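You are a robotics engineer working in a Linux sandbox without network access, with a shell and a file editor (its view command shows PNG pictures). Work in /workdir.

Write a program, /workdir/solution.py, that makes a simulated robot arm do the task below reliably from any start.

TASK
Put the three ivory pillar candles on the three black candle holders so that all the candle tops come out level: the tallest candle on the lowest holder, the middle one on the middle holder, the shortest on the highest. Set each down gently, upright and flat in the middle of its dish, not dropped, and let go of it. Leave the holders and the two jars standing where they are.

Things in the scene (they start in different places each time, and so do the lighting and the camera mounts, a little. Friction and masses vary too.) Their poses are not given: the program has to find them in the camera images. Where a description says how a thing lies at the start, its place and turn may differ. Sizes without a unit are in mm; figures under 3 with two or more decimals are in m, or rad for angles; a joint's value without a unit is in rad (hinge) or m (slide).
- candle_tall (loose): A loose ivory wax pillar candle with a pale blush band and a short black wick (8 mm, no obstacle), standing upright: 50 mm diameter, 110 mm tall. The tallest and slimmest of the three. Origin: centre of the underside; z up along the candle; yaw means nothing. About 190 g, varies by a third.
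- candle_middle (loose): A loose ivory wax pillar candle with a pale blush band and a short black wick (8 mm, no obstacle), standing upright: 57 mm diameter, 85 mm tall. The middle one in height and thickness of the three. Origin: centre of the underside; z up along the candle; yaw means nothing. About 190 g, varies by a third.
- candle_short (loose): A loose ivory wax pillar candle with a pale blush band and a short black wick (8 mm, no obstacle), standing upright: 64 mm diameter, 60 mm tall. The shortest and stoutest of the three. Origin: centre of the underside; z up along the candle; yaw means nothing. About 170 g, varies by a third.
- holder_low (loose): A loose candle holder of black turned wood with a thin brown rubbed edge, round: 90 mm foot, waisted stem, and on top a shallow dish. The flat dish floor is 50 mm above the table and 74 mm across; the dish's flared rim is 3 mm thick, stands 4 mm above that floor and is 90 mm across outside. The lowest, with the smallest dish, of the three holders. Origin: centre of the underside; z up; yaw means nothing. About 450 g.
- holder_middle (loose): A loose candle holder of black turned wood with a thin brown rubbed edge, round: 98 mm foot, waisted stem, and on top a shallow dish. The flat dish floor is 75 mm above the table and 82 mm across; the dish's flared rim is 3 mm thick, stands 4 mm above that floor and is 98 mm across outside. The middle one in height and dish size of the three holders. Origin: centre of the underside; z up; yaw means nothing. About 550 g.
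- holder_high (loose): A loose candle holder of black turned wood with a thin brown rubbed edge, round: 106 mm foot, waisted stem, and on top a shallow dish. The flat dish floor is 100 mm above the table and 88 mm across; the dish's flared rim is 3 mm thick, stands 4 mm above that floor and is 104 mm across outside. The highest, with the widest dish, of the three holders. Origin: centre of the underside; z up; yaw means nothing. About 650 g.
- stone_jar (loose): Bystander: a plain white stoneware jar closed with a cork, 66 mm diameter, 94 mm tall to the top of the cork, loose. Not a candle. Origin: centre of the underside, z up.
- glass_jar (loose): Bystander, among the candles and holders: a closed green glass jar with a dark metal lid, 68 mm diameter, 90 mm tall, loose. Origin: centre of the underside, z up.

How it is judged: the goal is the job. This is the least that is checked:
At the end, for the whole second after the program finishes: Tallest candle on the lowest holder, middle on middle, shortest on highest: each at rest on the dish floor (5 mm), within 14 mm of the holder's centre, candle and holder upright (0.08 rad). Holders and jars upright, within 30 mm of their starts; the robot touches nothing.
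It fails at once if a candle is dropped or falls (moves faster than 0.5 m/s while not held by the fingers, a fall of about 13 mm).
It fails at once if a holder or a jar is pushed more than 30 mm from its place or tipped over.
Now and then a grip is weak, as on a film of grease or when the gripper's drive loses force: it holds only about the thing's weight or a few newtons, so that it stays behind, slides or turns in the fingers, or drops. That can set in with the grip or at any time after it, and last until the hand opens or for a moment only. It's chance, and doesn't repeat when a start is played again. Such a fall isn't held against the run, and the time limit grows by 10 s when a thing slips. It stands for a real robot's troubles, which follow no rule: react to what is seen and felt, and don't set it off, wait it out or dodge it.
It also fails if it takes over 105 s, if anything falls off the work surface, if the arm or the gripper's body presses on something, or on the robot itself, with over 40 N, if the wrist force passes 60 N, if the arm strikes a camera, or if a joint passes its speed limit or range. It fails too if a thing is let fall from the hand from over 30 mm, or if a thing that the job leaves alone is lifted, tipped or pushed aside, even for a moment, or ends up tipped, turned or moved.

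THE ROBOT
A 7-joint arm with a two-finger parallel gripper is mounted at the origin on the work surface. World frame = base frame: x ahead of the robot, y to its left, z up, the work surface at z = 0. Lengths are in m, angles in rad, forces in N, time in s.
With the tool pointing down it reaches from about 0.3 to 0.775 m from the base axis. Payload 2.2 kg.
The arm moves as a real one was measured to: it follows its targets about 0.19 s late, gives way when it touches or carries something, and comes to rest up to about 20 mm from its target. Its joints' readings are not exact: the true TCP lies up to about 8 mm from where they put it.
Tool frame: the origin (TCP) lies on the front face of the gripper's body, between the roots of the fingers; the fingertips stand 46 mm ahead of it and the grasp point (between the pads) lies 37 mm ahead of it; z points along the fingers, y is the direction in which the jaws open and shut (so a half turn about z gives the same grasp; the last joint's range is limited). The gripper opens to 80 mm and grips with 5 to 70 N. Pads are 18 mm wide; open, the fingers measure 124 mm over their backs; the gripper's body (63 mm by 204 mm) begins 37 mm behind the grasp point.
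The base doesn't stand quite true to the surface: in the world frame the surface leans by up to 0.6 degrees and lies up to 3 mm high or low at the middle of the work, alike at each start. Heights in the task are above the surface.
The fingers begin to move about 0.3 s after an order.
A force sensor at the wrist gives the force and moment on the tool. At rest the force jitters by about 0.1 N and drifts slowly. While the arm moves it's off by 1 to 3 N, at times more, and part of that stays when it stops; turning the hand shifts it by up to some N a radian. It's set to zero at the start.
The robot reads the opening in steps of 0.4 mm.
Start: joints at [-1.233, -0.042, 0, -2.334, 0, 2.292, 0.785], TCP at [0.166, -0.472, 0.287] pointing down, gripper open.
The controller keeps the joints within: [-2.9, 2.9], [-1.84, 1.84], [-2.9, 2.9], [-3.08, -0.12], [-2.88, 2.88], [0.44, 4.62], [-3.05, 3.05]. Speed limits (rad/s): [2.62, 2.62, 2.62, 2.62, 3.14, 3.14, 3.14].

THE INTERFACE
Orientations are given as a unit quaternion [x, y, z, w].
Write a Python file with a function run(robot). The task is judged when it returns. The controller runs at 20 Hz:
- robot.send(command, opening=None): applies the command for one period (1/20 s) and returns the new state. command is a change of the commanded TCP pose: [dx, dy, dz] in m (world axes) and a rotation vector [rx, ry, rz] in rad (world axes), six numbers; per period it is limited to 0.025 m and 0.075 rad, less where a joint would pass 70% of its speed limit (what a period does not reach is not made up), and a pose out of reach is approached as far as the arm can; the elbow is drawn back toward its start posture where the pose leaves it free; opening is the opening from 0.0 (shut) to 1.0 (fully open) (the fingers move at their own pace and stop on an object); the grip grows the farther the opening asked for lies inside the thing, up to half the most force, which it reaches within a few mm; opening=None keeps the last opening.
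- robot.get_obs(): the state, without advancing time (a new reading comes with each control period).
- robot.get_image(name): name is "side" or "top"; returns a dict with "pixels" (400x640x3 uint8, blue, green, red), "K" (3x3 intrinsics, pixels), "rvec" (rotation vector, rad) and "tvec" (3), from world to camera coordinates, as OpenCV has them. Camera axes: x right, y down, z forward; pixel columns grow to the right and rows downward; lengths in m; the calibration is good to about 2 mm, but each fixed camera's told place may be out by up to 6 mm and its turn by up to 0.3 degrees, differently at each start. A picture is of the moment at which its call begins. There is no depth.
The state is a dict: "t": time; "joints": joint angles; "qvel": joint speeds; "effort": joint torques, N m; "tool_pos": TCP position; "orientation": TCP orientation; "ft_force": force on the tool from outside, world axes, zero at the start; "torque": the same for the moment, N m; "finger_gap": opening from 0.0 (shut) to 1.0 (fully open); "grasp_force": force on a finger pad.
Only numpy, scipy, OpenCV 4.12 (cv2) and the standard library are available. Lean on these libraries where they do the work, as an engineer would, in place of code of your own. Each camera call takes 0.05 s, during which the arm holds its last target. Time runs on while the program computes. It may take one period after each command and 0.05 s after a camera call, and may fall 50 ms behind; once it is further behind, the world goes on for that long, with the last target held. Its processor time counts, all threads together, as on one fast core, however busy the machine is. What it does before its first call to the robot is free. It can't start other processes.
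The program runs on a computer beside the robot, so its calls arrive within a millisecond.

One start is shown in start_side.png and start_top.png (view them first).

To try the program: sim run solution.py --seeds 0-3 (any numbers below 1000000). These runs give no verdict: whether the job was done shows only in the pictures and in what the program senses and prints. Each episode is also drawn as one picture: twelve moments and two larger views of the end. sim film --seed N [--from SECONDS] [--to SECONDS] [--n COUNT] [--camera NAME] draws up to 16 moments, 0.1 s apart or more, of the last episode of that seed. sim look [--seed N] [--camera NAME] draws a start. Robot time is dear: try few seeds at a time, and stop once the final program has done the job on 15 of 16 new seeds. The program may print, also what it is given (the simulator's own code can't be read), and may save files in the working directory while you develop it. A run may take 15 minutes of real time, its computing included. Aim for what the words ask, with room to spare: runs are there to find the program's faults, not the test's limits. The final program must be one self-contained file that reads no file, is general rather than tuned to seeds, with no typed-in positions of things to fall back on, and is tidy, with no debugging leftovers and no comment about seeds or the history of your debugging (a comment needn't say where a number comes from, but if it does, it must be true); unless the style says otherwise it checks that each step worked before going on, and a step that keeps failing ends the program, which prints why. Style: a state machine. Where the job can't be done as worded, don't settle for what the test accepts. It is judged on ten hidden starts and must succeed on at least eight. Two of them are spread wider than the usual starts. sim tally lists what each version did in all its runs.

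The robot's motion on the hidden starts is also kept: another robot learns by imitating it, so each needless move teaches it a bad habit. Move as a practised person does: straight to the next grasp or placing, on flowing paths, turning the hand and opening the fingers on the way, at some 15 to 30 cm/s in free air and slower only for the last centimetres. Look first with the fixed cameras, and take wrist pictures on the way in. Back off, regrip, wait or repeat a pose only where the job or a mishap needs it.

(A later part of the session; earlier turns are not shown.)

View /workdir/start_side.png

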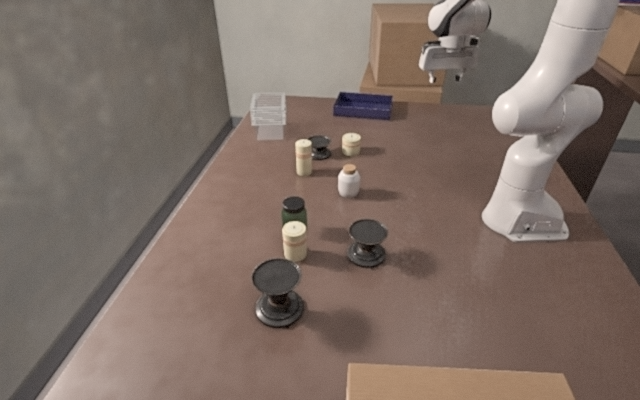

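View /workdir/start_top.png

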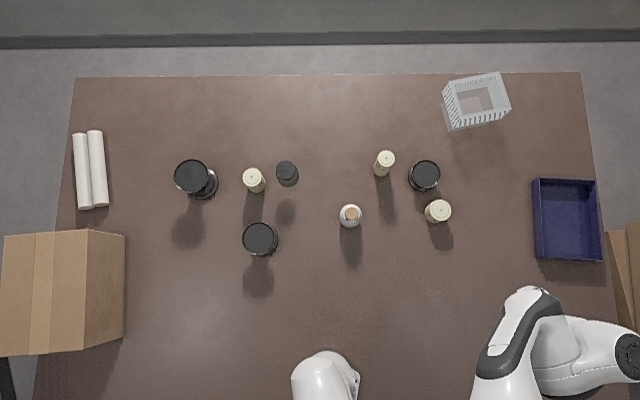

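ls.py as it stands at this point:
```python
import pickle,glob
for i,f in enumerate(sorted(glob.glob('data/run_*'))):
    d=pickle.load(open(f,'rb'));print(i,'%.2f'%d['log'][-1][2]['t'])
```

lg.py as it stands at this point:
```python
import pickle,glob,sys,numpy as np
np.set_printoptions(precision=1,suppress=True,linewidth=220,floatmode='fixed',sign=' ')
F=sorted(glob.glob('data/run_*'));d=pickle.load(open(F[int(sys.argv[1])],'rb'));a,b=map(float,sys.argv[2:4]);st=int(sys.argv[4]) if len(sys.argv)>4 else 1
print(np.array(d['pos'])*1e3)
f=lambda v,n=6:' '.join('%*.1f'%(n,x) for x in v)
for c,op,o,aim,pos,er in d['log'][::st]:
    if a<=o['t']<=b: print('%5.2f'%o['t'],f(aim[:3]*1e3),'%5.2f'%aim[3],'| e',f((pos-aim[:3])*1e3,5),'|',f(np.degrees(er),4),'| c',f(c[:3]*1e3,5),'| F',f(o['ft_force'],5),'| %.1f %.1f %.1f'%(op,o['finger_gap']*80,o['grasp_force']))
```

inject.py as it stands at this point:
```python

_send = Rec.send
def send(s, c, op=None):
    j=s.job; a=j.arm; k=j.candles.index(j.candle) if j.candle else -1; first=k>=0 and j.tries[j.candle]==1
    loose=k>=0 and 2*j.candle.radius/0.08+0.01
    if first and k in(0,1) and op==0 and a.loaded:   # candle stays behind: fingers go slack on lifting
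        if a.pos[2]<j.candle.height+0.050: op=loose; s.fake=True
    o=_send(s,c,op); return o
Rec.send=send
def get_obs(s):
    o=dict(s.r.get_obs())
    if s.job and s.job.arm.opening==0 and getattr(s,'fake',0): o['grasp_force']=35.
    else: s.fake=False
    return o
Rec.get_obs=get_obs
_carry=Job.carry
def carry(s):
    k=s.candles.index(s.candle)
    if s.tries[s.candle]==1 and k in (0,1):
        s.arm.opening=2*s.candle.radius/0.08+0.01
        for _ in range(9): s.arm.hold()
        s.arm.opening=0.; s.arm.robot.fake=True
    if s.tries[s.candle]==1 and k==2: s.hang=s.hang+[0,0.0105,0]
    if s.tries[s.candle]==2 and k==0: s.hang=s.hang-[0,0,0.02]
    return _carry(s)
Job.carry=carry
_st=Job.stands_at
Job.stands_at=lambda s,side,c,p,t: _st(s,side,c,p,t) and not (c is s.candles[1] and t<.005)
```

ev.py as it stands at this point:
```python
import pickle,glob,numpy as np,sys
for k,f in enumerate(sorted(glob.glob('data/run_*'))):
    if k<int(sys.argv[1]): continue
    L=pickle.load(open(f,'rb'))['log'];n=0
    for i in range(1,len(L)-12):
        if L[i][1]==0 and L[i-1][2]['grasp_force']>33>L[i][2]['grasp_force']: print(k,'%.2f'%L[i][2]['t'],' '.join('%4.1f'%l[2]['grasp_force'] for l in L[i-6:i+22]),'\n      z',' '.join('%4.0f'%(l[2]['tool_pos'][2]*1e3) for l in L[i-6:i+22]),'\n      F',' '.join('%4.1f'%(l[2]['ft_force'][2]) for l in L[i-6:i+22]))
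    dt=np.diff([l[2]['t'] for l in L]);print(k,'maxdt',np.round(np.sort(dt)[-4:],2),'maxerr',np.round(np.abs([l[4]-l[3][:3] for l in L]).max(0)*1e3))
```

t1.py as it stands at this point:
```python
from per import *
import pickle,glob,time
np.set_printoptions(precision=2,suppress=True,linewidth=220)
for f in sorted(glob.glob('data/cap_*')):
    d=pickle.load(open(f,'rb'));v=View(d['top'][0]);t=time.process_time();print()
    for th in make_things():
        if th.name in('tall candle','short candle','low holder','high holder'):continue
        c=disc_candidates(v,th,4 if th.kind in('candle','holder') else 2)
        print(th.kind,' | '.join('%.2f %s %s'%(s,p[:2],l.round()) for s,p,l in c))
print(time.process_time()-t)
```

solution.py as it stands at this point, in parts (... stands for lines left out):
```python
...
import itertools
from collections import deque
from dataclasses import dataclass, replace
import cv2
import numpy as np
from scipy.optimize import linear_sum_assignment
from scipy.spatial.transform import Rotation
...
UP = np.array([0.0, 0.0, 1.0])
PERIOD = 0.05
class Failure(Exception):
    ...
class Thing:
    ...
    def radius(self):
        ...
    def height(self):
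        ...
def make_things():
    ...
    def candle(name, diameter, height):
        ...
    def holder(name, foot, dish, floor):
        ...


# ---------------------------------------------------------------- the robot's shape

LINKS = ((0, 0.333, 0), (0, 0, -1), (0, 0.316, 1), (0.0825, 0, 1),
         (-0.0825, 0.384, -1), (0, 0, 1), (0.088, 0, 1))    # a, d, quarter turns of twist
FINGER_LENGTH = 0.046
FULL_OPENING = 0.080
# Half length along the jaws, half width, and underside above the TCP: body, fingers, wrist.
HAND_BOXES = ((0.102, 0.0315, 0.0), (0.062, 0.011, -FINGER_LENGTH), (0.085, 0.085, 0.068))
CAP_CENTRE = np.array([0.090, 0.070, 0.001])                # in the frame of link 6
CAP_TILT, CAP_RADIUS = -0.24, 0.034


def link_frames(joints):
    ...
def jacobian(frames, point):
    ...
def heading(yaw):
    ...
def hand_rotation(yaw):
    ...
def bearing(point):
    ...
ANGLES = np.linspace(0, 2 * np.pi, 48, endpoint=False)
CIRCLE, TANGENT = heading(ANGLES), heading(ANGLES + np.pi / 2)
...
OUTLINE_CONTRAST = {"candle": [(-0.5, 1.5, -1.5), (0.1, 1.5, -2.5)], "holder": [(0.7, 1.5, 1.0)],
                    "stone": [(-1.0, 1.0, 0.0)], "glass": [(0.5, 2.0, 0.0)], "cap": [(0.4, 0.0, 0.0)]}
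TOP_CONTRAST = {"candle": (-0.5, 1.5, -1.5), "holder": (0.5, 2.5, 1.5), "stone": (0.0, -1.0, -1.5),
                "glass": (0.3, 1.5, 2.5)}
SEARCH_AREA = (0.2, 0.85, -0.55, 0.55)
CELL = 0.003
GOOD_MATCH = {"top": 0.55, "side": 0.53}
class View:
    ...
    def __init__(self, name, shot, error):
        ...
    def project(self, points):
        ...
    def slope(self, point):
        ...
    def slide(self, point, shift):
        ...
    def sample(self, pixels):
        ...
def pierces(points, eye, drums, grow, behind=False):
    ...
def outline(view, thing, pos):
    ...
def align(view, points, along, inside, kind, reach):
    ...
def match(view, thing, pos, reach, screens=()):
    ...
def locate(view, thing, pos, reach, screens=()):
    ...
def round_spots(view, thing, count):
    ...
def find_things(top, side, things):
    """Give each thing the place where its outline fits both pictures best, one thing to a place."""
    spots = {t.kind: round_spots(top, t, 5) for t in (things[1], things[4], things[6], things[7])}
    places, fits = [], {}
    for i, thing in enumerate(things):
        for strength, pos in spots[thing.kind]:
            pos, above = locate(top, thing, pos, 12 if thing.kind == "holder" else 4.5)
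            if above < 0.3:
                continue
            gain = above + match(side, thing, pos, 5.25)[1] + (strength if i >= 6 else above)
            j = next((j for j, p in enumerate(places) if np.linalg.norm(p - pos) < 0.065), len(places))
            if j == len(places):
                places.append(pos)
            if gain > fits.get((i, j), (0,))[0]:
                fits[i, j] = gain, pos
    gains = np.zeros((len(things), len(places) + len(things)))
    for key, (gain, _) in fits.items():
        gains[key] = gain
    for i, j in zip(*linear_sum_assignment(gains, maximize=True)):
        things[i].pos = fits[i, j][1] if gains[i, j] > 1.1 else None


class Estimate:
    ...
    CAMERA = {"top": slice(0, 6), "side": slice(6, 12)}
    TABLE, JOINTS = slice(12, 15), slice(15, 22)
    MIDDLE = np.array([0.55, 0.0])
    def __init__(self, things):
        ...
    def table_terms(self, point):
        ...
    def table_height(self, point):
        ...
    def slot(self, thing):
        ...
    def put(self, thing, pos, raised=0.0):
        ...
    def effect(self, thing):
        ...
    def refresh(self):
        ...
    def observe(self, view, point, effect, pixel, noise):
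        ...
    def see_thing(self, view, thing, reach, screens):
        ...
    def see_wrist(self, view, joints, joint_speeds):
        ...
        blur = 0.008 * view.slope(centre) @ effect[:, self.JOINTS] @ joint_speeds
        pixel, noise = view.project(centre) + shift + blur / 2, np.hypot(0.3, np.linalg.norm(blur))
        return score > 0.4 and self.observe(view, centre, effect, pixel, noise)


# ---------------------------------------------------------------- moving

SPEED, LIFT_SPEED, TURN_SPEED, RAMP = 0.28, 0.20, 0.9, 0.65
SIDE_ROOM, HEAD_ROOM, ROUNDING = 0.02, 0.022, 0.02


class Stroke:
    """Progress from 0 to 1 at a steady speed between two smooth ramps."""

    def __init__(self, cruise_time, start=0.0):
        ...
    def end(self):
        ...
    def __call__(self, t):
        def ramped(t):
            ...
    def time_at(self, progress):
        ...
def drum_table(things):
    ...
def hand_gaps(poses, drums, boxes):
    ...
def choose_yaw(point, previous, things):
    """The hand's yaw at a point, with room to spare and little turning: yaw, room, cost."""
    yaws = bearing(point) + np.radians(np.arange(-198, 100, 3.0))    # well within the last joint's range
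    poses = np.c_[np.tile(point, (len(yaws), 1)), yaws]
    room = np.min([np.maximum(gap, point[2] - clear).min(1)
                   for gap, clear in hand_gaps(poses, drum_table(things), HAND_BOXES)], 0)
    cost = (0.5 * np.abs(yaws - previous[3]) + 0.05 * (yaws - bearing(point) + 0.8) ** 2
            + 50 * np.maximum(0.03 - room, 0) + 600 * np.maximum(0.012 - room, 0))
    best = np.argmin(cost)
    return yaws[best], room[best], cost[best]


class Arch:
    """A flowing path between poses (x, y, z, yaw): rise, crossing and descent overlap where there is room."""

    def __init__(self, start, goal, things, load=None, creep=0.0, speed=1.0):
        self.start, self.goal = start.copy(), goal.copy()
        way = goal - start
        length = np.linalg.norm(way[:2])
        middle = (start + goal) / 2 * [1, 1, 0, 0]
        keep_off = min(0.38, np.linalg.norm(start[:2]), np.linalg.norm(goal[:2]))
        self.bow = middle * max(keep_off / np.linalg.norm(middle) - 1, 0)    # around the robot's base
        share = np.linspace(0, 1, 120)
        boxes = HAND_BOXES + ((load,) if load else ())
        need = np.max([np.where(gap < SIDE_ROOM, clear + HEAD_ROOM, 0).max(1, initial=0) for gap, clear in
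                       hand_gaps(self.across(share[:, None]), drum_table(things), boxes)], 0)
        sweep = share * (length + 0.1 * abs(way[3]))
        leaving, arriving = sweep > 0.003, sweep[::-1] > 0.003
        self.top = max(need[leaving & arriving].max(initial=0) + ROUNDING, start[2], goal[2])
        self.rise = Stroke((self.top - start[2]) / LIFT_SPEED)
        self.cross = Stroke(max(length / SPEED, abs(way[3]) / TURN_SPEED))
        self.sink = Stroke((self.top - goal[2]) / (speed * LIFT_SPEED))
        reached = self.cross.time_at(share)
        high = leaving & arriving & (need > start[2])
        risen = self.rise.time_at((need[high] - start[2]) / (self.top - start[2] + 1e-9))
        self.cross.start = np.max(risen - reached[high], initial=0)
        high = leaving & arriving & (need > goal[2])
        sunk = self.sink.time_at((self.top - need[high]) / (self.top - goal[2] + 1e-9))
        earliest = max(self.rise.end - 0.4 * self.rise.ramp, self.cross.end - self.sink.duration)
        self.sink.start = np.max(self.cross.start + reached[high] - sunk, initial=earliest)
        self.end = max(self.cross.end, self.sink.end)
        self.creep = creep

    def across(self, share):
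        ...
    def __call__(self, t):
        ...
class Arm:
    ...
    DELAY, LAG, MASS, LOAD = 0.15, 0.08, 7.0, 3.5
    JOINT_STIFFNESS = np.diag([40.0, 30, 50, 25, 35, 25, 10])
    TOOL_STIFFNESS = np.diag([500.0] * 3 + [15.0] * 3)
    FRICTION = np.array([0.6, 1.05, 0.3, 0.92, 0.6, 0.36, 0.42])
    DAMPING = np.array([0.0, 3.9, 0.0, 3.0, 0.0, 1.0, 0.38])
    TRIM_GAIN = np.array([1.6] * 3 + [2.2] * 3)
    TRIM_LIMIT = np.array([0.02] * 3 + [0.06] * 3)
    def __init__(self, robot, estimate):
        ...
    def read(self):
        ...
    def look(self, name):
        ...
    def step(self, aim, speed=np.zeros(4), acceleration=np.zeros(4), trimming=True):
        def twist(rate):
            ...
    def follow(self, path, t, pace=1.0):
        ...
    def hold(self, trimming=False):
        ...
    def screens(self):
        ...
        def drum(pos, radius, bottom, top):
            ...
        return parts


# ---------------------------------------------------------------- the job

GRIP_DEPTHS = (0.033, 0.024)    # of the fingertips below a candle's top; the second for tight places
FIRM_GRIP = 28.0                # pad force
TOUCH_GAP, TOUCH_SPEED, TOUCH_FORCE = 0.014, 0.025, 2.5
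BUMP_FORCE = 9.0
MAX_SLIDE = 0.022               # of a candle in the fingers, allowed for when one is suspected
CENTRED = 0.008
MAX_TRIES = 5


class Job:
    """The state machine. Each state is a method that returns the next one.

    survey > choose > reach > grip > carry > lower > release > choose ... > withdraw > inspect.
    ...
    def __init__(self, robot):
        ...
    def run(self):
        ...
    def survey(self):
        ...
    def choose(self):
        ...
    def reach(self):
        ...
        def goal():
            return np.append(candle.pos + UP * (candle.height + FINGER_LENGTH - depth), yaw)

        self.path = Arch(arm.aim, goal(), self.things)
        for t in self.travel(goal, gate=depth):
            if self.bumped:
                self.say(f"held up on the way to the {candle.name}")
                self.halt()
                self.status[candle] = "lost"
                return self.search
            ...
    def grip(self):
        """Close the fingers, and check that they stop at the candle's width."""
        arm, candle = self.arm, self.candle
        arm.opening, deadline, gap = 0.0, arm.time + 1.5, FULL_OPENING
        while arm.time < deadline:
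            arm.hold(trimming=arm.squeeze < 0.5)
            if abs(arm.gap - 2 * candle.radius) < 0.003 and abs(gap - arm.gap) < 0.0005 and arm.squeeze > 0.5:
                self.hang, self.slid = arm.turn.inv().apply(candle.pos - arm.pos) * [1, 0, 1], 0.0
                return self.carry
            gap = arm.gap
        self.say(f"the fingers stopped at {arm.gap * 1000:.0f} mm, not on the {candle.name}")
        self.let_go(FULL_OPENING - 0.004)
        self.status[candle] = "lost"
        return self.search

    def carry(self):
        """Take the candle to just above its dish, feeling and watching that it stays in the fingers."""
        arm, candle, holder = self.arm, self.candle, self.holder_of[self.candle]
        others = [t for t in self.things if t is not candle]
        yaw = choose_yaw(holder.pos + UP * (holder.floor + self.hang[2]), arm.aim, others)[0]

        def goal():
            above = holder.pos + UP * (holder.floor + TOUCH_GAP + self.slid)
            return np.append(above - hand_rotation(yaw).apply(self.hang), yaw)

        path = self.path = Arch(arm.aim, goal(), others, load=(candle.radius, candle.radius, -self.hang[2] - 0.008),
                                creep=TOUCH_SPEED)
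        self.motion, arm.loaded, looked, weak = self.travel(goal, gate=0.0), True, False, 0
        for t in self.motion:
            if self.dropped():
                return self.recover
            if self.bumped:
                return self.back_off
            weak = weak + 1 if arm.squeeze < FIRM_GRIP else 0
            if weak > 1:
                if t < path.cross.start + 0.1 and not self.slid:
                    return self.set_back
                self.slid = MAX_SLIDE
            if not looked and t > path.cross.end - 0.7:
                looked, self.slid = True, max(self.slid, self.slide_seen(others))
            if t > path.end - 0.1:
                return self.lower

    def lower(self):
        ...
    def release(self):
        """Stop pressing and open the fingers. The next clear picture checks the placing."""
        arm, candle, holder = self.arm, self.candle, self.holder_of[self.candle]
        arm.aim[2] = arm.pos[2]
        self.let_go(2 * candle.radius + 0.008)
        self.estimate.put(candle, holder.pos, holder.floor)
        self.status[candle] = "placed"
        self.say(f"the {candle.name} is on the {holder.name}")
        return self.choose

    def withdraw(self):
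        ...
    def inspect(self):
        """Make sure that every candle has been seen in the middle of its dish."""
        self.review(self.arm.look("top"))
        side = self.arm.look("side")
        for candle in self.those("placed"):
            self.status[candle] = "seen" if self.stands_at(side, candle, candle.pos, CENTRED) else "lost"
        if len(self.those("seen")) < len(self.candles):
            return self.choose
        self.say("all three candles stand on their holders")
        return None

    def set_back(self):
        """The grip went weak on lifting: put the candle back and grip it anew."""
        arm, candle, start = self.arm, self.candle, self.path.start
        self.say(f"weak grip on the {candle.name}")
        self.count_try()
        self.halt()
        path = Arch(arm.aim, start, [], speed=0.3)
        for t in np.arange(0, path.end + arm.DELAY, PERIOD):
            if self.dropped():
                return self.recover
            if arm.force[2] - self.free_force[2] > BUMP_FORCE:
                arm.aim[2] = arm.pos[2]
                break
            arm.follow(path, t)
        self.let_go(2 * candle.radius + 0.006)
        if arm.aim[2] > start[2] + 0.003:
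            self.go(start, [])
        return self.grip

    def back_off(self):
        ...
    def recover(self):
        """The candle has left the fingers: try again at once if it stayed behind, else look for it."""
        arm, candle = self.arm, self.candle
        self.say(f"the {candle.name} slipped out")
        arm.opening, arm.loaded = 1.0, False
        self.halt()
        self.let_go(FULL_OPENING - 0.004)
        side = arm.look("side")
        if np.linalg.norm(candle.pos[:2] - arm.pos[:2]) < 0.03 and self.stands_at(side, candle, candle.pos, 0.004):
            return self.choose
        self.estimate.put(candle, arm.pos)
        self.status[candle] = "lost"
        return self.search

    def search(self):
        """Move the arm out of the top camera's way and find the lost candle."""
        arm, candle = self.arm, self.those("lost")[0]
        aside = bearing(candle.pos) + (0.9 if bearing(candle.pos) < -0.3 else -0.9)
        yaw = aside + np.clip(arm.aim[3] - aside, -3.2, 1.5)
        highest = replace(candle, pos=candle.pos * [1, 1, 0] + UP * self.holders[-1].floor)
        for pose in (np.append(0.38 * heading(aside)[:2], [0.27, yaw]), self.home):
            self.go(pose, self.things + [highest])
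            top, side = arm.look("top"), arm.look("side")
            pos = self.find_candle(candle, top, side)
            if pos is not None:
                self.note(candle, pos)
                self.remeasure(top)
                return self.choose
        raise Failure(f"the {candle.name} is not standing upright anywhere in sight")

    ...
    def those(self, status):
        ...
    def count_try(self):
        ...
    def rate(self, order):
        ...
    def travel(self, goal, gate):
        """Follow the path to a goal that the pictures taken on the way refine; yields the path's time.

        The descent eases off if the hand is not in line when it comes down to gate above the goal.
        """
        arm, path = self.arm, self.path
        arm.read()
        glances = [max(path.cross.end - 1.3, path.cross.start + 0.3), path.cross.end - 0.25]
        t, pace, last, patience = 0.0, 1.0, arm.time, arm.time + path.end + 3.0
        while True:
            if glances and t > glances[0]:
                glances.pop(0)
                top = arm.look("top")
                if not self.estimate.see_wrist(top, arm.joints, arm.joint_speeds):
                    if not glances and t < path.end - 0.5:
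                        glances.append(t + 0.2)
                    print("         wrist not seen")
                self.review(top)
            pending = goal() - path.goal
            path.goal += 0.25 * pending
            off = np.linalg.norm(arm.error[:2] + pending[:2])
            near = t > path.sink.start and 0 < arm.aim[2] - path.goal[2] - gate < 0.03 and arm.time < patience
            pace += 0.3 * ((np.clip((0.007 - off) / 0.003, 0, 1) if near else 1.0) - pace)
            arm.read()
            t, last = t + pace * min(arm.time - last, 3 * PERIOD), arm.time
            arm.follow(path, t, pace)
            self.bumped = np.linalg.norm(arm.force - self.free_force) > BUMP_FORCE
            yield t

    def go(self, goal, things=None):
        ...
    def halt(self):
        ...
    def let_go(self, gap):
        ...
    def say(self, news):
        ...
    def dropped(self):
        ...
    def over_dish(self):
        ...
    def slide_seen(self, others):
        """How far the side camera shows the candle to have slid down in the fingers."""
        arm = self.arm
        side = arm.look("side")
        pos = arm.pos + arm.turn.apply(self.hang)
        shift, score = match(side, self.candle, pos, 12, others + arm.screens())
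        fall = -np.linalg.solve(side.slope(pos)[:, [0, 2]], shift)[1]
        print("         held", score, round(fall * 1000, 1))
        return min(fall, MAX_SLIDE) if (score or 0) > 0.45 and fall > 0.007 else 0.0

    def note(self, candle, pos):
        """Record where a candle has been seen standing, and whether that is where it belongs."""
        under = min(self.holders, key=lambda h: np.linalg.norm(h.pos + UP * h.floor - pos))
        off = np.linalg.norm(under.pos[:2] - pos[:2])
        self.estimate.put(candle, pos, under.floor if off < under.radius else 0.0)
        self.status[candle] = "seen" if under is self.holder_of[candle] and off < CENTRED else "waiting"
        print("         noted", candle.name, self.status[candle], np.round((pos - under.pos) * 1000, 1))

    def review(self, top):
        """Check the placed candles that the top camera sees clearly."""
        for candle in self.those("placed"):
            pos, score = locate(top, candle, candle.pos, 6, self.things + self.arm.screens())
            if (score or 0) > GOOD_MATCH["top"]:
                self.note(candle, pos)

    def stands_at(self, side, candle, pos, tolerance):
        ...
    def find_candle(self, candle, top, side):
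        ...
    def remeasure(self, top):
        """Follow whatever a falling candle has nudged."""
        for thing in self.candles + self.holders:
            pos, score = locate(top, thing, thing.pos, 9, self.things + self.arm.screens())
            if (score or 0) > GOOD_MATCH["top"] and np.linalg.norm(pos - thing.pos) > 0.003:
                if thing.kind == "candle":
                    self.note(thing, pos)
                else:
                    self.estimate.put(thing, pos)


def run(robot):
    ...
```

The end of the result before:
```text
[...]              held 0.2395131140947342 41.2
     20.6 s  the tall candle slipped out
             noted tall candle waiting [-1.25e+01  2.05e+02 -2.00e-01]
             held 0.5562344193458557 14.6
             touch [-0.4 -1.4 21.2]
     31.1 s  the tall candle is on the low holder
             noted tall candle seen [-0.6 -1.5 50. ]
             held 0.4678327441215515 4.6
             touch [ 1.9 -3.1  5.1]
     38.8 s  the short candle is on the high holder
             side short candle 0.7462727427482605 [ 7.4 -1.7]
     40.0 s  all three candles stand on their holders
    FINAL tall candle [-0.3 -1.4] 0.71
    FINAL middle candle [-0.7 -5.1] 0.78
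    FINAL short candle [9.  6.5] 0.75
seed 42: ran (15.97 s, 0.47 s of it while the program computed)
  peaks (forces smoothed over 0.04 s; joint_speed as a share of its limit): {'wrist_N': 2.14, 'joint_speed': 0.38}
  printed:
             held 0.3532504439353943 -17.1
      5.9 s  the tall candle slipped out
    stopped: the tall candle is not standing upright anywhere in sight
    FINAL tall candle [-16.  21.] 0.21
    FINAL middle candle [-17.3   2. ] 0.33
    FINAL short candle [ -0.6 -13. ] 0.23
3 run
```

```bash
cd /workdir; python3 ls.py | tail -3; ls -t pics | head -3; sim film --seed 42 --from 3.5 --to 8 --n 16; sim tally | tail -4
```

```text
15 14.52
16 41.43
17 49.02
film_42_42.png
film_42_41.png
film_42_40.png
picture: /workdir/pics/part_0_42.png
version 5, dev.py: 6 runs, on seeds 1-6; peak wrist force 7 N, highest fall 0 mm, largest shift of a thing to be left alone 0 mm
version 6, dev.py: 8 runs, on seeds 30-37; peak wrist force 8 N, highest fall 0 mm, largest shift of a thing to be left alone 0 mm
version 7, dev.py: 3 runs, on seeds 40-42; peak wrist force 6 N, highest fall 0 mm, largest shift of a thing to be left alone 0 mm
The program as it stands hasn't run.
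```

View /workdir/pics/part_0_42.png

View /workdir/pics/film_42_42.png

```bash
cd /workdir; python3 lg.py 15 3.8 7.5 2 | cut -c1-55,72-
```

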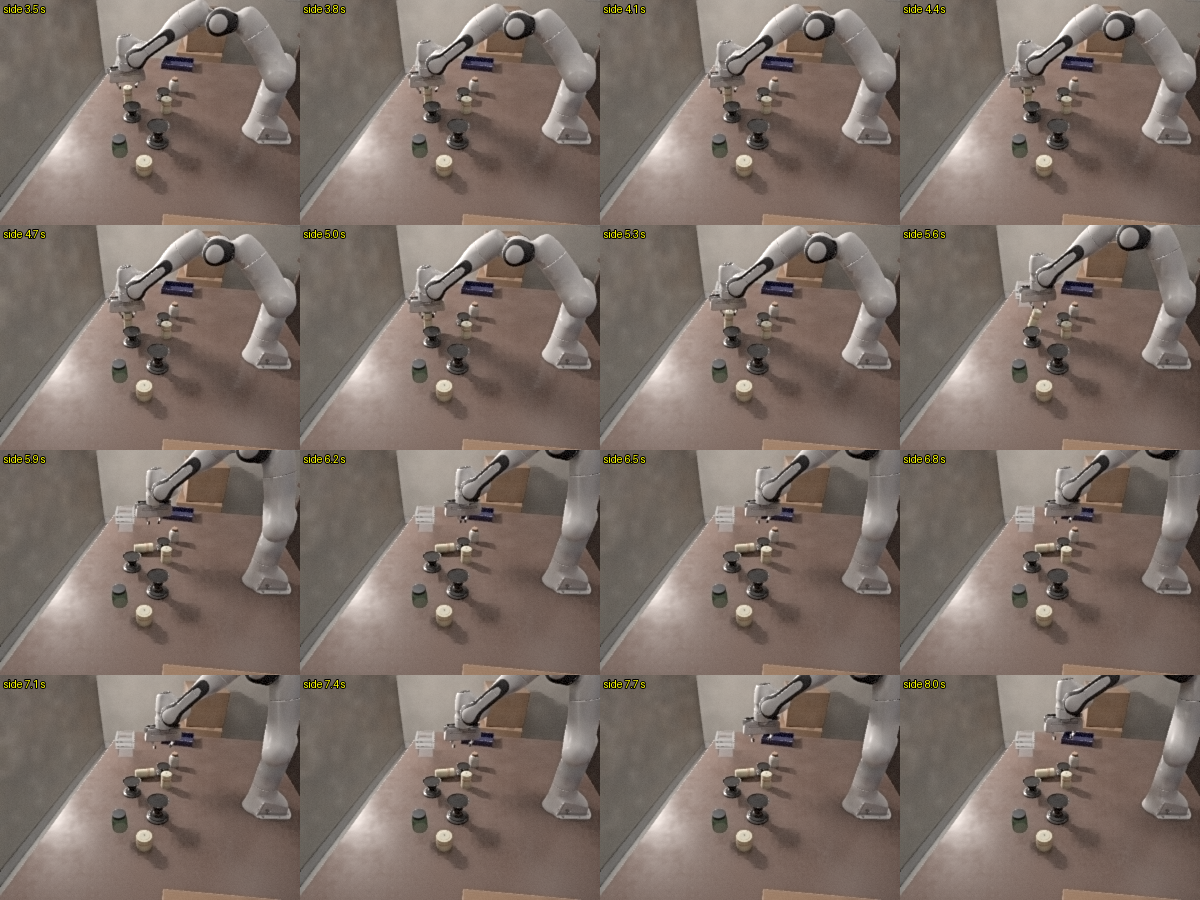

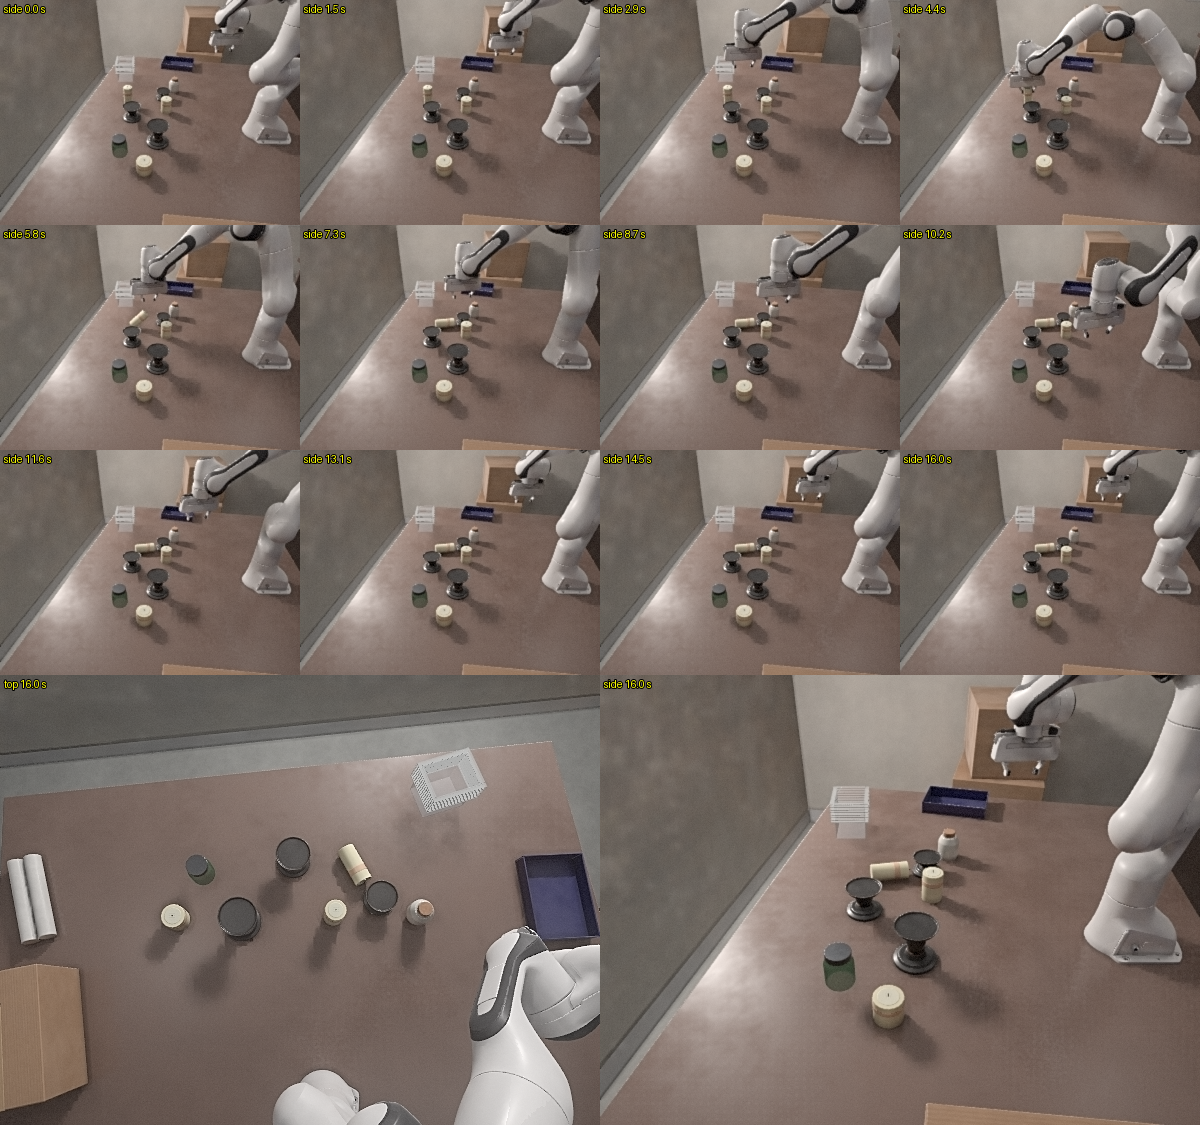

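```text
[[ 518.8 -219.2    0.0]
 [ 476.9  -93.8   -0.1]
 [ 516.3  342.0   -0.6]
 [ 504.9 -228.0    0.1]
 [ 645.4    2.3   -0.3]
 [ 483.3  165.0   -0.4]
 [ 451.8 -329.7    0.2]
 [ 641.6  264.1   -0.6]]
 3.87  705.7 -134.9  122.7 -2.80 | e  -1.5  -0.2   0.2  | c  -0.0   0.1  -0.9 | F   0.6  -0.3  -0.2 | 0.0 80.0 0.0
 3.97  705.7 -134.9  122.7 -2.80 | e  -1.3  -0.7   0.5  | c   0.1   0.1  -0.0 | F   0.4  -0.2  -0.0 | 0.0 80.0 0.0
 4.07  705.7 -134.9  122.7 -2.80 | e  -0.9  -1.1   0.6  | c   0.1   0.1  -0.0 | F   0.1  -0.1  -0.3 | 0.0 74.0 0.0
 4.17  705.7 -134.9  122.7 -2.80 | e  -0.6  -1.0   0.5  | c   0.0   0.1  -0.0 | F  -0.0  -0.2  -0.2 | 0.0 64.3 0.0
 4.27  705.7 -134.9  122.7 -2.80 | e  -0.4  -0.8   0.4  | c   0.0   0.1  -0.0 | F   0.3  -0.1  -0.1 | 0.0 54.6 0.0
 4.37  705.7 -134.9  122.7 -2.80 | e  -0.2  -0.4   0.3  | c  -0.0  -0.0   0.0 | F  -0.2  -0.3   0.8 | 0.0 49.0 35.0
 4.47  705.7 -134.9  122.7 -2.80 | e  -0.1  -0.5   0.2  | c  -0.0  -0.0   0.0 | F   0.1  -0.2   0.7 | 0.6 49.0 35.0
 4.57  705.7 -134.9  122.7 -2.80 | e  -0.1  -0.6   0.3  | c  -0.0  -0.0   0.0 | F  -0.1  -0.1   1.1 | 0.6 49.0 35.0
 4.67  705.7 -134.9  122.7 -2.80 | e   0.1  -0.6   0.3  | c  -0.0  -0.0   0.0 | F  -0.1  -0.1   1.1 | 0.6 49.0 35.0
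 4.77  705.7 -134.9  122.7 -2.80 | e   0.2  -0.6   0.3  | c  -0.0  -0.0   0.0 | F   0.4  -0.4  -0.1 | 0.6 50.1 0.0
 4.87  705.7 -134.9  122.7 -2.80 | e   0.3  -0.2   0.1  | c  -0.0   0.0   0.0 | F   0.4   0.1   0.3 | 0.6 50.8 0.0
 4.97  705.6 -135.0  122.8 -2.80 | e   0.3   0.2  -0.1  | c  -3.4  -0.5   2.6 | F   0.1  -0.0  -0.2 | 0.6 50.8 0.0
 5.07  704.3 -135.6  124.1 -2.80 | e   0.7   0.4   0.1  | c  -4.4  -2.5   3.5 | F   0.0   0.3  -0.6 | 0.6 50.8 0.1
 5.17  699.2 -138.0  128.6 -2.80 | e   1.4   0.2   1.1  | c  -7.5  -2.2   5.5 | F   1.1  -0.0  -0.8 | 0.6 50.8 0.0
 5.27  688.8 -142.9  137.2 -2.80 | e   2.3  -0.2   2.7  | c -10.6  -3.0   7.1 | F   1.2   0.9  -0.6 | 0.6 50.8 0.1
 5.42  662.6 -155.3  157.4 -2.80 | e   3.6  -0.1   3.9  | c -18.5  -6.3  11.6 | F   1.7   1.1  -0.9 | 0.6 50.8 0.1
 5.52  639.5 -166.3  174.2 -2.80 | e   6.7   0.2   3.2  | c -13.5  -5.1   7.5 | F   1.5   0.6  -0.6 | 0.6 50.8 0.1
 5.62  614.4 -178.2  191.2 -2.79 | e   7.5  -0.3   3.4  | c -12.5  -5.5   5.9 | F   0.6   0.9   0.2 | 0.0 50.8 0.0
 5.72  589.1 -190.1  205.9 -2.79 | e   6.0  -1.9   5.5  | c -12.2  -5.7   4.0 | F   1.5   0.7  -0.4 | 0.0 50.8 0.0
 5.87  552.8 -207.3  220.8 -2.79 | e   1.7  -3.2   8.2  | c  -8.1  -4.4   0.8 | F  -0.4  -0.7   1.0 | 0.0 48.6 0.0
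 5.97  534.9 -215.7  226.1 -2.78 | e   1.4  -0.8   7.5  | c   0.2  -3.9  -1.8 | F   1.1   0.0   0.9 | 1.0 40.0 0.0
 6.07  528.9 -218.6  227.5 -2.78 | e  -0.1   1.1   5.5  | c   1.2  -0.3  -0.4 | F  -1.1  -0.9   0.4 | 1.0 30.3 0.0
 6.17  527.1 -219.4  227.9 -2.78 | e  -5.6  -0.1   2.7  | c   0.3  -0.1  -0.1 | F  -0.9  -0.8   0.1 | 1.0 20.2 0.0
 6.27  527.1 -219.4  227.9 -2.78 | e  -8.2  -0.9   0.4  | c   0.0   0.0   0.0 | F   0.2   0.4  -0.0 | 1.0 17.6 0.0
 6.37  527.1 -219.4  227.9 -2.78 | e  -8.5  -0.2  -1.0  | c   0.0  -0.0   0.0 | F   0.2  -0.0  -0.1 | 1.0 26.2 0.0
 6.47  527.1 -219.4  227.9 -2.78 | e  -8.5  -0.2  -1.1  | c  -0.0   0.0   0.0 | F   0.4  -0.2   0.3 | 1.0 35.9 0.0
 6.57  527.1 -219.4  227.9 -2.78 | e  -8.5  -0.2  -1.1  | c  -0.0  -0.0   0.0 | F   0.4  -0.1   0.0 | 1.0 46.0 0.0
 6.67  527.1 -219.4  227.9 -2.78 | e  -8.5  -0.2  -1.1  | c  -0.0  -0.0  -0.0 | F   0.3  -0.2   0.2 | 1.0 55.7 0.0
 6.77  527.1 -219.4  227.9 -2.78 | e  -8.4  -0.1  -1.1  | c  -0.0  -0.0  -0.0 | F   0.3  -0.2   0.2 | 1.0 65.8 0.0
 6.87  527.1 -219.4  227.9 -2.78 | e  -8.4  -0.0  -1.1  | c  -0.0  -0.0  -0.0 | F   0.5  -0.1  -0.1 | 1.0 75.5 0.0
 7.02  527.1 -219.4  227.9 -2.78 | e  -8.3   0.3  -1.1  | c   0.7  -0.0   0.4 | F   0.3  -0.2   0.2 | 1.0 80.0 0.0
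 7.12  527.1 -219.4  228.3 -2.78 | e  -8.2   0.5  -1.1  | c   0.6  -0.0   2.7 | F   0.5  -0.0   0.1 | 1.0 80.0 0.0
 7.22  527.1 -219.4  231.0 -2.78 | e  -8.1   0.7  -1.1  | c   2.0  -0.6   4.3 | F   0.2  -0.2   0.0 | 1.0 80.0 0.0
 7.32  527.1 -219.4  237.1 -2.78 | e  -7.7   1.0  -2.2  | c   0.5   0.0   5.5 | F  -0.3   0.2  -1.3 | 1.0 80.0 0.0
 7.42  527.1 -219.4  246.8 -2.78 | e  -5.2   0.5  -3.6  | c   0.2   0.1   6.5 | F   0.3  -0.1  -0.6 | 1.0 80.0 0.0
```

```bash
cd /workdir; python3 - <<'E'
s=open('solution.py').read()
def R(a,b):
    global s
    assert s.count(a)==1,(a,s.count(a)); s=s.replace(a,b)
R('''    """A flowing path between poses (x, y, z, yaw): rise, crossing and descent overlap where there is room."""

    def __init__(self, start, goal, things, load=None, creep=0.0, speed=1.0):''','''    """A flowing path between poses (x, y, z, yaw): rise, crossing and descent overlap where there is room.

    load is a box for what the hand carries, lift is how far it goes straight up first,
    and creep is the speed at which it goes on sinking past the goal.
    """

    def __init__(self, start, goal, things, load=None, lift=0.0, creep=0.0, sink_speed=LIFT_SPEED):''')
R("(speed * LIFT_SPEED)","sink_speed")
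R("[], speed=0.3)","[], sink_speed=0.06)")
R('''        leaving, arriving = sweep > 0.003, sweep[::-1] > 0.003
''','''        need = np.where(sweep < 0.02, np.maximum(need, start[2] + lift), need)
        between = (sweep > 0.003) & (sweep[::-1] > 0.003)
''')
s=s.replace("leaving & arriving","between")
R('''        path = self.path = Arch(arm.aim, goal(), others, load=(candle.radius, candle.radius, -self.hang[2] - 0.008),
                                creep=TOUCH_SPEED)
''','''        # Straight up at first, so that the fingers cannot topple a candle that stays behind.
        path = self.path = Arch(arm.aim, goal(), others, load=(candle.radius, candle.radius, -self.hang[2] - 0.008),
                                lift=self.grasp[0] + 0.008, creep=TOUCH_SPEED)
''')
R("def note(self, candle, pos):","def note(self, top, candle, pos):")
s=s.replace("self.note(candle, pos)","self.note(top, candle, pos)").replace("self.note(thing, pos)","self.note(top, thing, pos)")
R('''under.radius else 0.0)
''','''under.radius else 0.0)
        self.estimate.see_thing(top, candle, 1.5, self.things + self.arm.screens())
''')
R('''                    self.estimate.put(thing, pos)
''','''                    self.estimate.put(thing, pos)
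                    self.estimate.see_thing(top, thing, 1.5, screens)
''')
R('''        for thing in self.candles + self.holders:
            pos, score = locate(top, thing, thing.pos, 9, self.things + self.arm.screens())''','''        screens = self.things + self.arm.screens()
        for thing in self.candles + self.holders:
            pos, score = locate(top, thing, thing.pos, 9, screens)''')
R("candle.pos, CENTRED) else","candle.pos, 0.007) else")
R("gains[i, j] > 1.1","gains[i, j] > 0.95")
R("candle.pos, 0.004)","candle.pos, 0.005)")
open('solution.py','w').write(s)
i=open('inject.py').read().replace("t<.005","t<.006").replace("+[0,0.0105,0]","+[0,0.011,0]")
open('inject.py','w').write(i)
E
cat solution.py harness.py inject.py > dev.py; sim run dev.py --seeds 42-43 | grep -v drawn; cat > sp.py <<'E'
import pickle,glob,numpy as np,cv2,sys
L=pickle.load(open(sorted(glob.glob('data/run_*'))[int(sys.argv[1])],'rb'))['log']
t=np.array([l[2]['t'] for l in L]);P=np.array([l[2]['tool_pos'] for l in L]);v=np.linalg.norm(np.gradient(P,t,axis=0),axis=1);g=np.array([l[2]['finger_gap'] for l in L])
im=np.full((700,1800,3),255,'u1');x=t/t[-1]*1780
for y,c in((330-v*1000,(255,0,0)),(330-P[:,2]*1000,(0,0,255)),(330-g*80,(0,160,0))):cv2.polylines(im,[np.c_[x,y].astype('i4')],0,c)
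cv2.line(im,(0,330),(1800,330),0);cv2.polylines(im,[np.c_[900+P[:,1]*1500,740-P[:,2]*1300].astype('i4')],0,0);cv2.imwrite('m.png',im)
E
python3 sp.py -1
```

View /workdir/m.png

```text
seed 42: ran (52.28 s, 0.38 s of it while the program computed)
  peaks (forces smoothed over 0.04 s; joint_speed as a share of its limit): {'wrist_N': 5.87, 'joint_speed': 0.39}
  printed:
      5.6 s  the tall candle slipped out
             noted tall candle waiting [ 6.220e+01 -1.358e+02  1.000e-01]
     14.3 s  the middle candle slipped out
             noted middle candle waiting [-2.640e+01  1.343e+02 -1.000e-01]
             held 0.5718758702278137 -1.9
             touch [ 0.8 -1.4 -0.2]
     23.9 s  the middle candle is on the middle holder
             held 0.5104506611824036 15.1
             noted middle candle seen [-0.7 -1.2 75. ]
             touch [-1.8  0.1 20.8]
     29.6 s  the tall candle is on the low holder
             noted tall candle seen [-1.5  0.5 50. ]
             held 0.6046848893165588 2.0
             touch [ 0.1 -0.7  1.1]
     36.6 s  the short candle is on the high holder
             side short candle 0.7007526755332947 [7.3 4.2]
             noted short candle waiting [  8.7   3.5 100. ]
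             held None 0.0
             touch [0.4 0.5 0.3]
     46.1 s  the short candle is on the high holder
             side short candle 0.695340096950531 [-2. -1.]
     47.4 s  all three candles stand on their holders
    FINAL tall candle [-1.2 -0.1] 0.7
    FINAL middle candle [-0.4 -1.1] 0.73
    FINAL short candle [-0.9 -0.3] 0.79
seed 43: ran (49.57 s, 0.22 s of it while the program computed)
  peaks (forces smoothed over 0.04 s; joint_speed as a share of its limit): {'wrist_N': 6.35, 'joint_speed': 0.38}
  printed:
      5.0 s  the tall candle slipped out
             noted tall candle waiting [ -67.7 -216.6    1.3]
             held 0.5718059539794922 1.2
             touch [ 0.7 -2.2  0.9]
     15.6 s  the short candle is on the high holder
             noted short candle waiting [ 10.1   1.  100. ]
     20.2 s  the middle candle slipped out
             noted middle candle waiting [-93.1 156.4  -0.2]
             held 0.5274348258972168 14.4
             touch [ 1.1 -0.9 18.9]
     30.8 s  the tall candle is on the low holder
             noted tall candle seen [-0.2 -1.7 50. ]
             held 0.5475229024887085 1.2
             touch [1.1 1.2 2.3]
     37.6 s  the middle candle is on the middle holder
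             noted middle candle seen [ 1.1  1.9 75. ]
             held None 0.0
             touch [ 0.2 -0.3 -0. ]
     43.3 s  the short candle is on the high holder
             side short candle 0.7103755474090576 [-2.6 -2.4]
     44.6 s  all three candles stand on their holders
    FINAL tall candle [-0.4 -0.9] 0.79
    FINAL middle candle [0.4 1.5] 0.75
    FINAL short candle [ 0.  -0.4] 0.79
2 run
```

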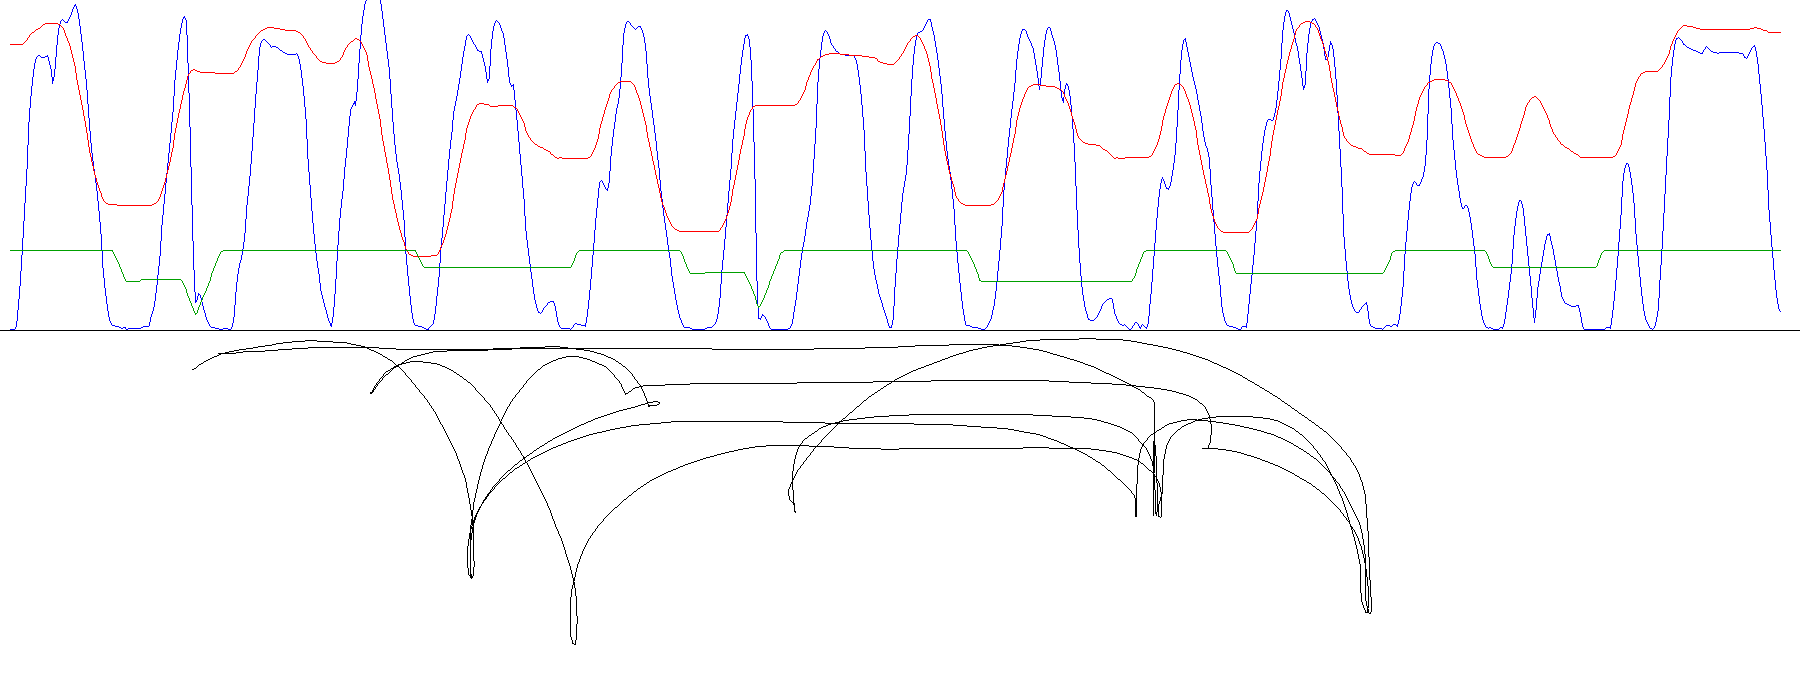

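```bash
cd /workdir; python3 - <<'E'
import re
s=open('solution.py').read()
def R(a,b):
    global s
    assert s.count(a)==1,(a,s.count(a)); s=s.replace(a,b)
R('''        need = np.where(sweep < 0.02, np.maximum(need, start[2] + lift), need)
''','''        if lift:
            need = np.where(sweep < 0.02, np.maximum(need, start[2] + lift), need)
''')
R("0.28, 0.20, 0.9, 0.65","0.26, 0.18, 0.9, 0.6")
R("np.linalg.norm(candle.pos[:2] - arm.pos[:2]) < 0.03 and self.stands_at(side,",'self.stands_at(arm.look("side"),')
R('''        side = arm.look("side")
        if self.stands''','''        if self.stands''')
R('''                self.halt()
                self.status[candle] = "lost"
''','''                arm.opening = 1.0
                self.halt()
                self.let_go(WIDE_OPEN)
                self.status[candle] = "lost"
''')
s=s.replace("FULL_OPENING - 0.004","WIDE_OPEN")
R("FULL_OPENING = 0.080\n","FULL_OPENING, WIDE_OPEN = 0.080, 0.076\n")
R('''                if not self.estimate.see_wrist(top, arm.joints, arm.joint_speeds):
                    if not glances and t < path.end - 0.5:
                        glances.append(t + 0.2)
''','''                seen = self.estimate.see_wrist(top, arm.joints, arm.joint_speeds)
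                if not seen and not glances and t < path.end - 0.5:
                    glances.append(t + 0.2)
''')
s=re.sub(r'(?m)^ *print\("         .*\n','',s)
R('''        self.status[candle] = "seen" if under is self.holder_of[candle] and off < CENTRED else "waiting"
''','''        home = self.holder_of[candle]
        off = np.linalg.norm(home.pos[:2] - candle.pos[:2])
        self.status[candle] = "seen" if off < CENTRED else "waiting"
        self.say(f"the {candle.name} is seen {off * 1000:.0f} mm from the middle of the {home.name}")
''')
R('''        off = np.linalg.norm(under.pos[:2] - pos[:2])
        self.estimate.put(candle, pos, under.floor if off < under.radius else 0.0)
''','''        on_holder = np.linalg.norm(under.pos[:2] - pos[:2]) < under.radius
        self.estimate.put(candle, pos, under.floor if on_holder else 0.0)
''')
R('''self.say(f"the {candle.name} is on the {holder.name}")''','''self.say(f"set the {candle.name} down on the {holder.name}")''')
R('''CENTRED = 0.008
''','''CENTRED = 0.008                 # a candle farther than this from its dish's middle is placed again
''')
R('''TOUCH_GAP, TOUCH_SPEED, TOUCH_FORCE = 0.014, 0.025, 2.5
''','''TOUCH_GAP, TOUCH_SPEED, TOUCH_FORCE = 0.014, 0.025, 2.5    # the slow last stretch onto a dish
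''')
open('solution.py','w').write(s)
E
cat > mc2.py <<'E'
from solution import *
import pickle,glob
o=pickle.load(open(sorted(glob.glob('data/cap_*'))[0],'rb'))['obs']
class F:
    def get_obs(s):return o
rng=np.random.default_rng(1);out=[]
def room(P,things,boxes): return np.min([np.maximum(g,P[:,2:3]-c).min(1) for g,c in hand_gaps(P,drum_table(things),boxes)],0)
for n in range(400):
    j=Job(F());T=j.things;R=[max(d[0] for d in t.drums) for t in T];P=[]
    lo,hi=([.27,-.48],[.76,.48]) if n%2 else ([.35,-.25],[.7,.25])
    while len(P)<8:
        p=rng.uniform(lo,hi)
        if .34<np.hypot(*p)<.77 and all(np.linalg.norm(p-q)>R[len(P)]+R[i]+.025 for i,q in enumerate(P)):P.append(p)
    for t,p in zip(T,P):j.estimate.put(t,np.r_[p,0])
    while j.those('waiting'):
        j.choose();c=j.candle;h=j.holder_of[c];d,yaw=j.grasp;oth=[t for t in T if t is not c]
        g=np.r_[c.pos+UP*(c.height+.046-d),yaw];a=Arch(j.arm.aim,g,T);A=np.array([a(t) for t in np.arange(0,a.end+.05,.025)])
        off=np.linalg.norm(A[:,:2]-g[:2],axis=1);low=(A[:,2]-.046<c.height+.005)&(off<.09)
        y2=choose_yaw(h.pos+UP*(h.floor+g[2]),g,oth)[0];g2=np.r_[h.pos+UP*(h.floor+g[2]+TOUCH_GAP),y2]
        b=Arch(g,g2,oth,load=(c.radius,c.radius,-g[2]-.008),lift=d+.008);B=np.array([b(t) for t in np.arange(0,b.end+.05,.025)])
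        D=drum_table(oth);load=np.maximum(np.linalg.norm(B[:,None,:2]-D[:,:2],axis=2)-D[:,2]-c.radius,B[:,2:3]-g[2]-D[:,3]).min()
        AB=np.vstack([A,B]);q7=-.785-(AB[:,3]-np.arctan2(AB[:,1],AB[:,0]))
        was=[t for t in oth if t.kind!='candle' or np.linalg.norm(t.pos[:2]-A[0,:2])>.01]
        out.append((room(A,was,HAND_BOXES).min(),room(B,oth,HAND_BOXES).min(),load,-off[low].max(),-np.abs(q7).max(),np.linalg.norm(AB[:,:2],axis=1).min(),-AB[:,2].max(),-a.end,-b.end,-abs(yaw-j.arm.aim[3]),d))
        j.arm.aim=g2-[0,0,TOUCH_GAP,0];j.estimate.put(c,h.pos,h.floor);j.status[c]='seen'
np.set_printoptions(precision=4,suppress=True,linewidth=200);print('reach carry load entry q7 rmin zmax ta tb turn depth');print(np.percentile(out,[0,.5,2,10,50],axis=0))
E
python3 mc2.py; awk 'length>120' solution.py; sed -n '/^class Arch/,/^class Arm/p' solution.py
```

```text
reach carry load entry q7 rmin zmax ta tb turn depth
[[ 0.001   0.001   0.01   -0.0017 -2.6819  0.3148 -0.333  -4.9014 -4.8529 -2.6036  0.024 ]
 [ 0.013   0.013   0.01   -0.0013 -2.6708  0.3322 -0.333  -4.5044 -4.5525 -2.1812  0.024 ]
 [ 0.0168  0.0154  0.01   -0.001  -2.6708  0.3458 -0.3328 -4.0314 -4.2265 -1.6047  0.033 ]
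 [ 0.023   0.0231  0.01   -0.0007 -2.6708  0.3689 -0.285  -3.4267 -3.4819 -0.9344  0.033 ]
 [ 0.0309  0.0317  0.01   -0.0003 -2.0424  0.434  -0.252  -2.5745 -2.3433 -0.0335  0.033 ]]
class Arch:
    """A flowing path between poses (x, y, z, yaw): rise, crossing and descent overlap where there is room.

    load is a box for what the hand carries, lift is how far it goes straight up first,
    and creep is the speed at which it goes on sinking past the goal.
    """

    def __init__(self, start, goal, things, load=None, lift=0.0, creep=0.0, sink_speed=LIFT_SPEED):
        self.start, self.goal = start.copy(), goal.copy()
        way = goal - start
        length = np.linalg.norm(way[:2])
        middle = (start + goal) / 2 * [1, 1, 0, 0]
        keep_off = min(0.38, np.linalg.norm(start[:2]), np.linalg.norm(goal[:2]))
        self.bow = middle * max(keep_off / np.linalg.norm(middle) - 1, 0)    # around the robot's base
        share = np.linspace(0, 1, 120)
        boxes = HAND_BOXES + ((load,) if load else ())
        need = np.max([np.where(gap < SIDE_ROOM, clear + HEAD_ROOM, 0).max(1, initial=0) for gap, clear in
                       hand_gaps(self.across(share[:, None]), drum_table(things), boxes)], 0)
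        sweep = share * (length + 0.1 * abs(way[3]))
        if lift:
            need = np.where(sweep < 0.02, np.maximum(need, start[2] + lift), need)
        between = (sweep > 0.003) & (sweep[::-1] > 0.003)
        self.top = max(need[between].max(initial=0) + ROUNDING, start[2], goal[2])
        self.rise = Stroke((self.top - start[2]) / LIFT_SPEED)
        self.cross = Stroke(max(length / SPEED, abs(way[3]) / TURN_SPEED))
        self.sink = Stroke((self.top - goal[2]) / sink_speed)
        reached = self.cross.time_at(share)
        high = between & (need > start[2])
        risen = self.rise.time_at((need[high] - start[2]) / (self.top - start[2] + 1e-9))
        self.cross.start = np.max(risen - reached[high], initial=0)
        high = between & (need > goal[2])
        sunk = self.sink.time_at((self.top - need[high]) / (self.top - goal[2] + 1e-9))
        earliest = max(self.rise.end - 0.4 * self.rise.ramp, self.cross.end - self.sink.duration)
        self.sink.start = np.max(self.cross.start + reached[high] - sunk, initial=earliest)
        self.end = max(self.cross.end, self.sink.end)
        self.creep = creep

    def across(self, share):
        return self.start + (self.goal - self.start) * share + self.bow * 4 * share * (1 - share)

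    def __call__(self, t):
        pose = self.across(self.cross(t))
        pose[2] = self.start[2] + (self.top - self.start[2]) * self.rise(t) + (self.goal[2] - self.top) * self.sink(t)
        pose[2] -= self.creep * 0.05 * np.logaddexp(0, (t - self.end + 0.15) / 0.05)
        return pose


class Arm:
```

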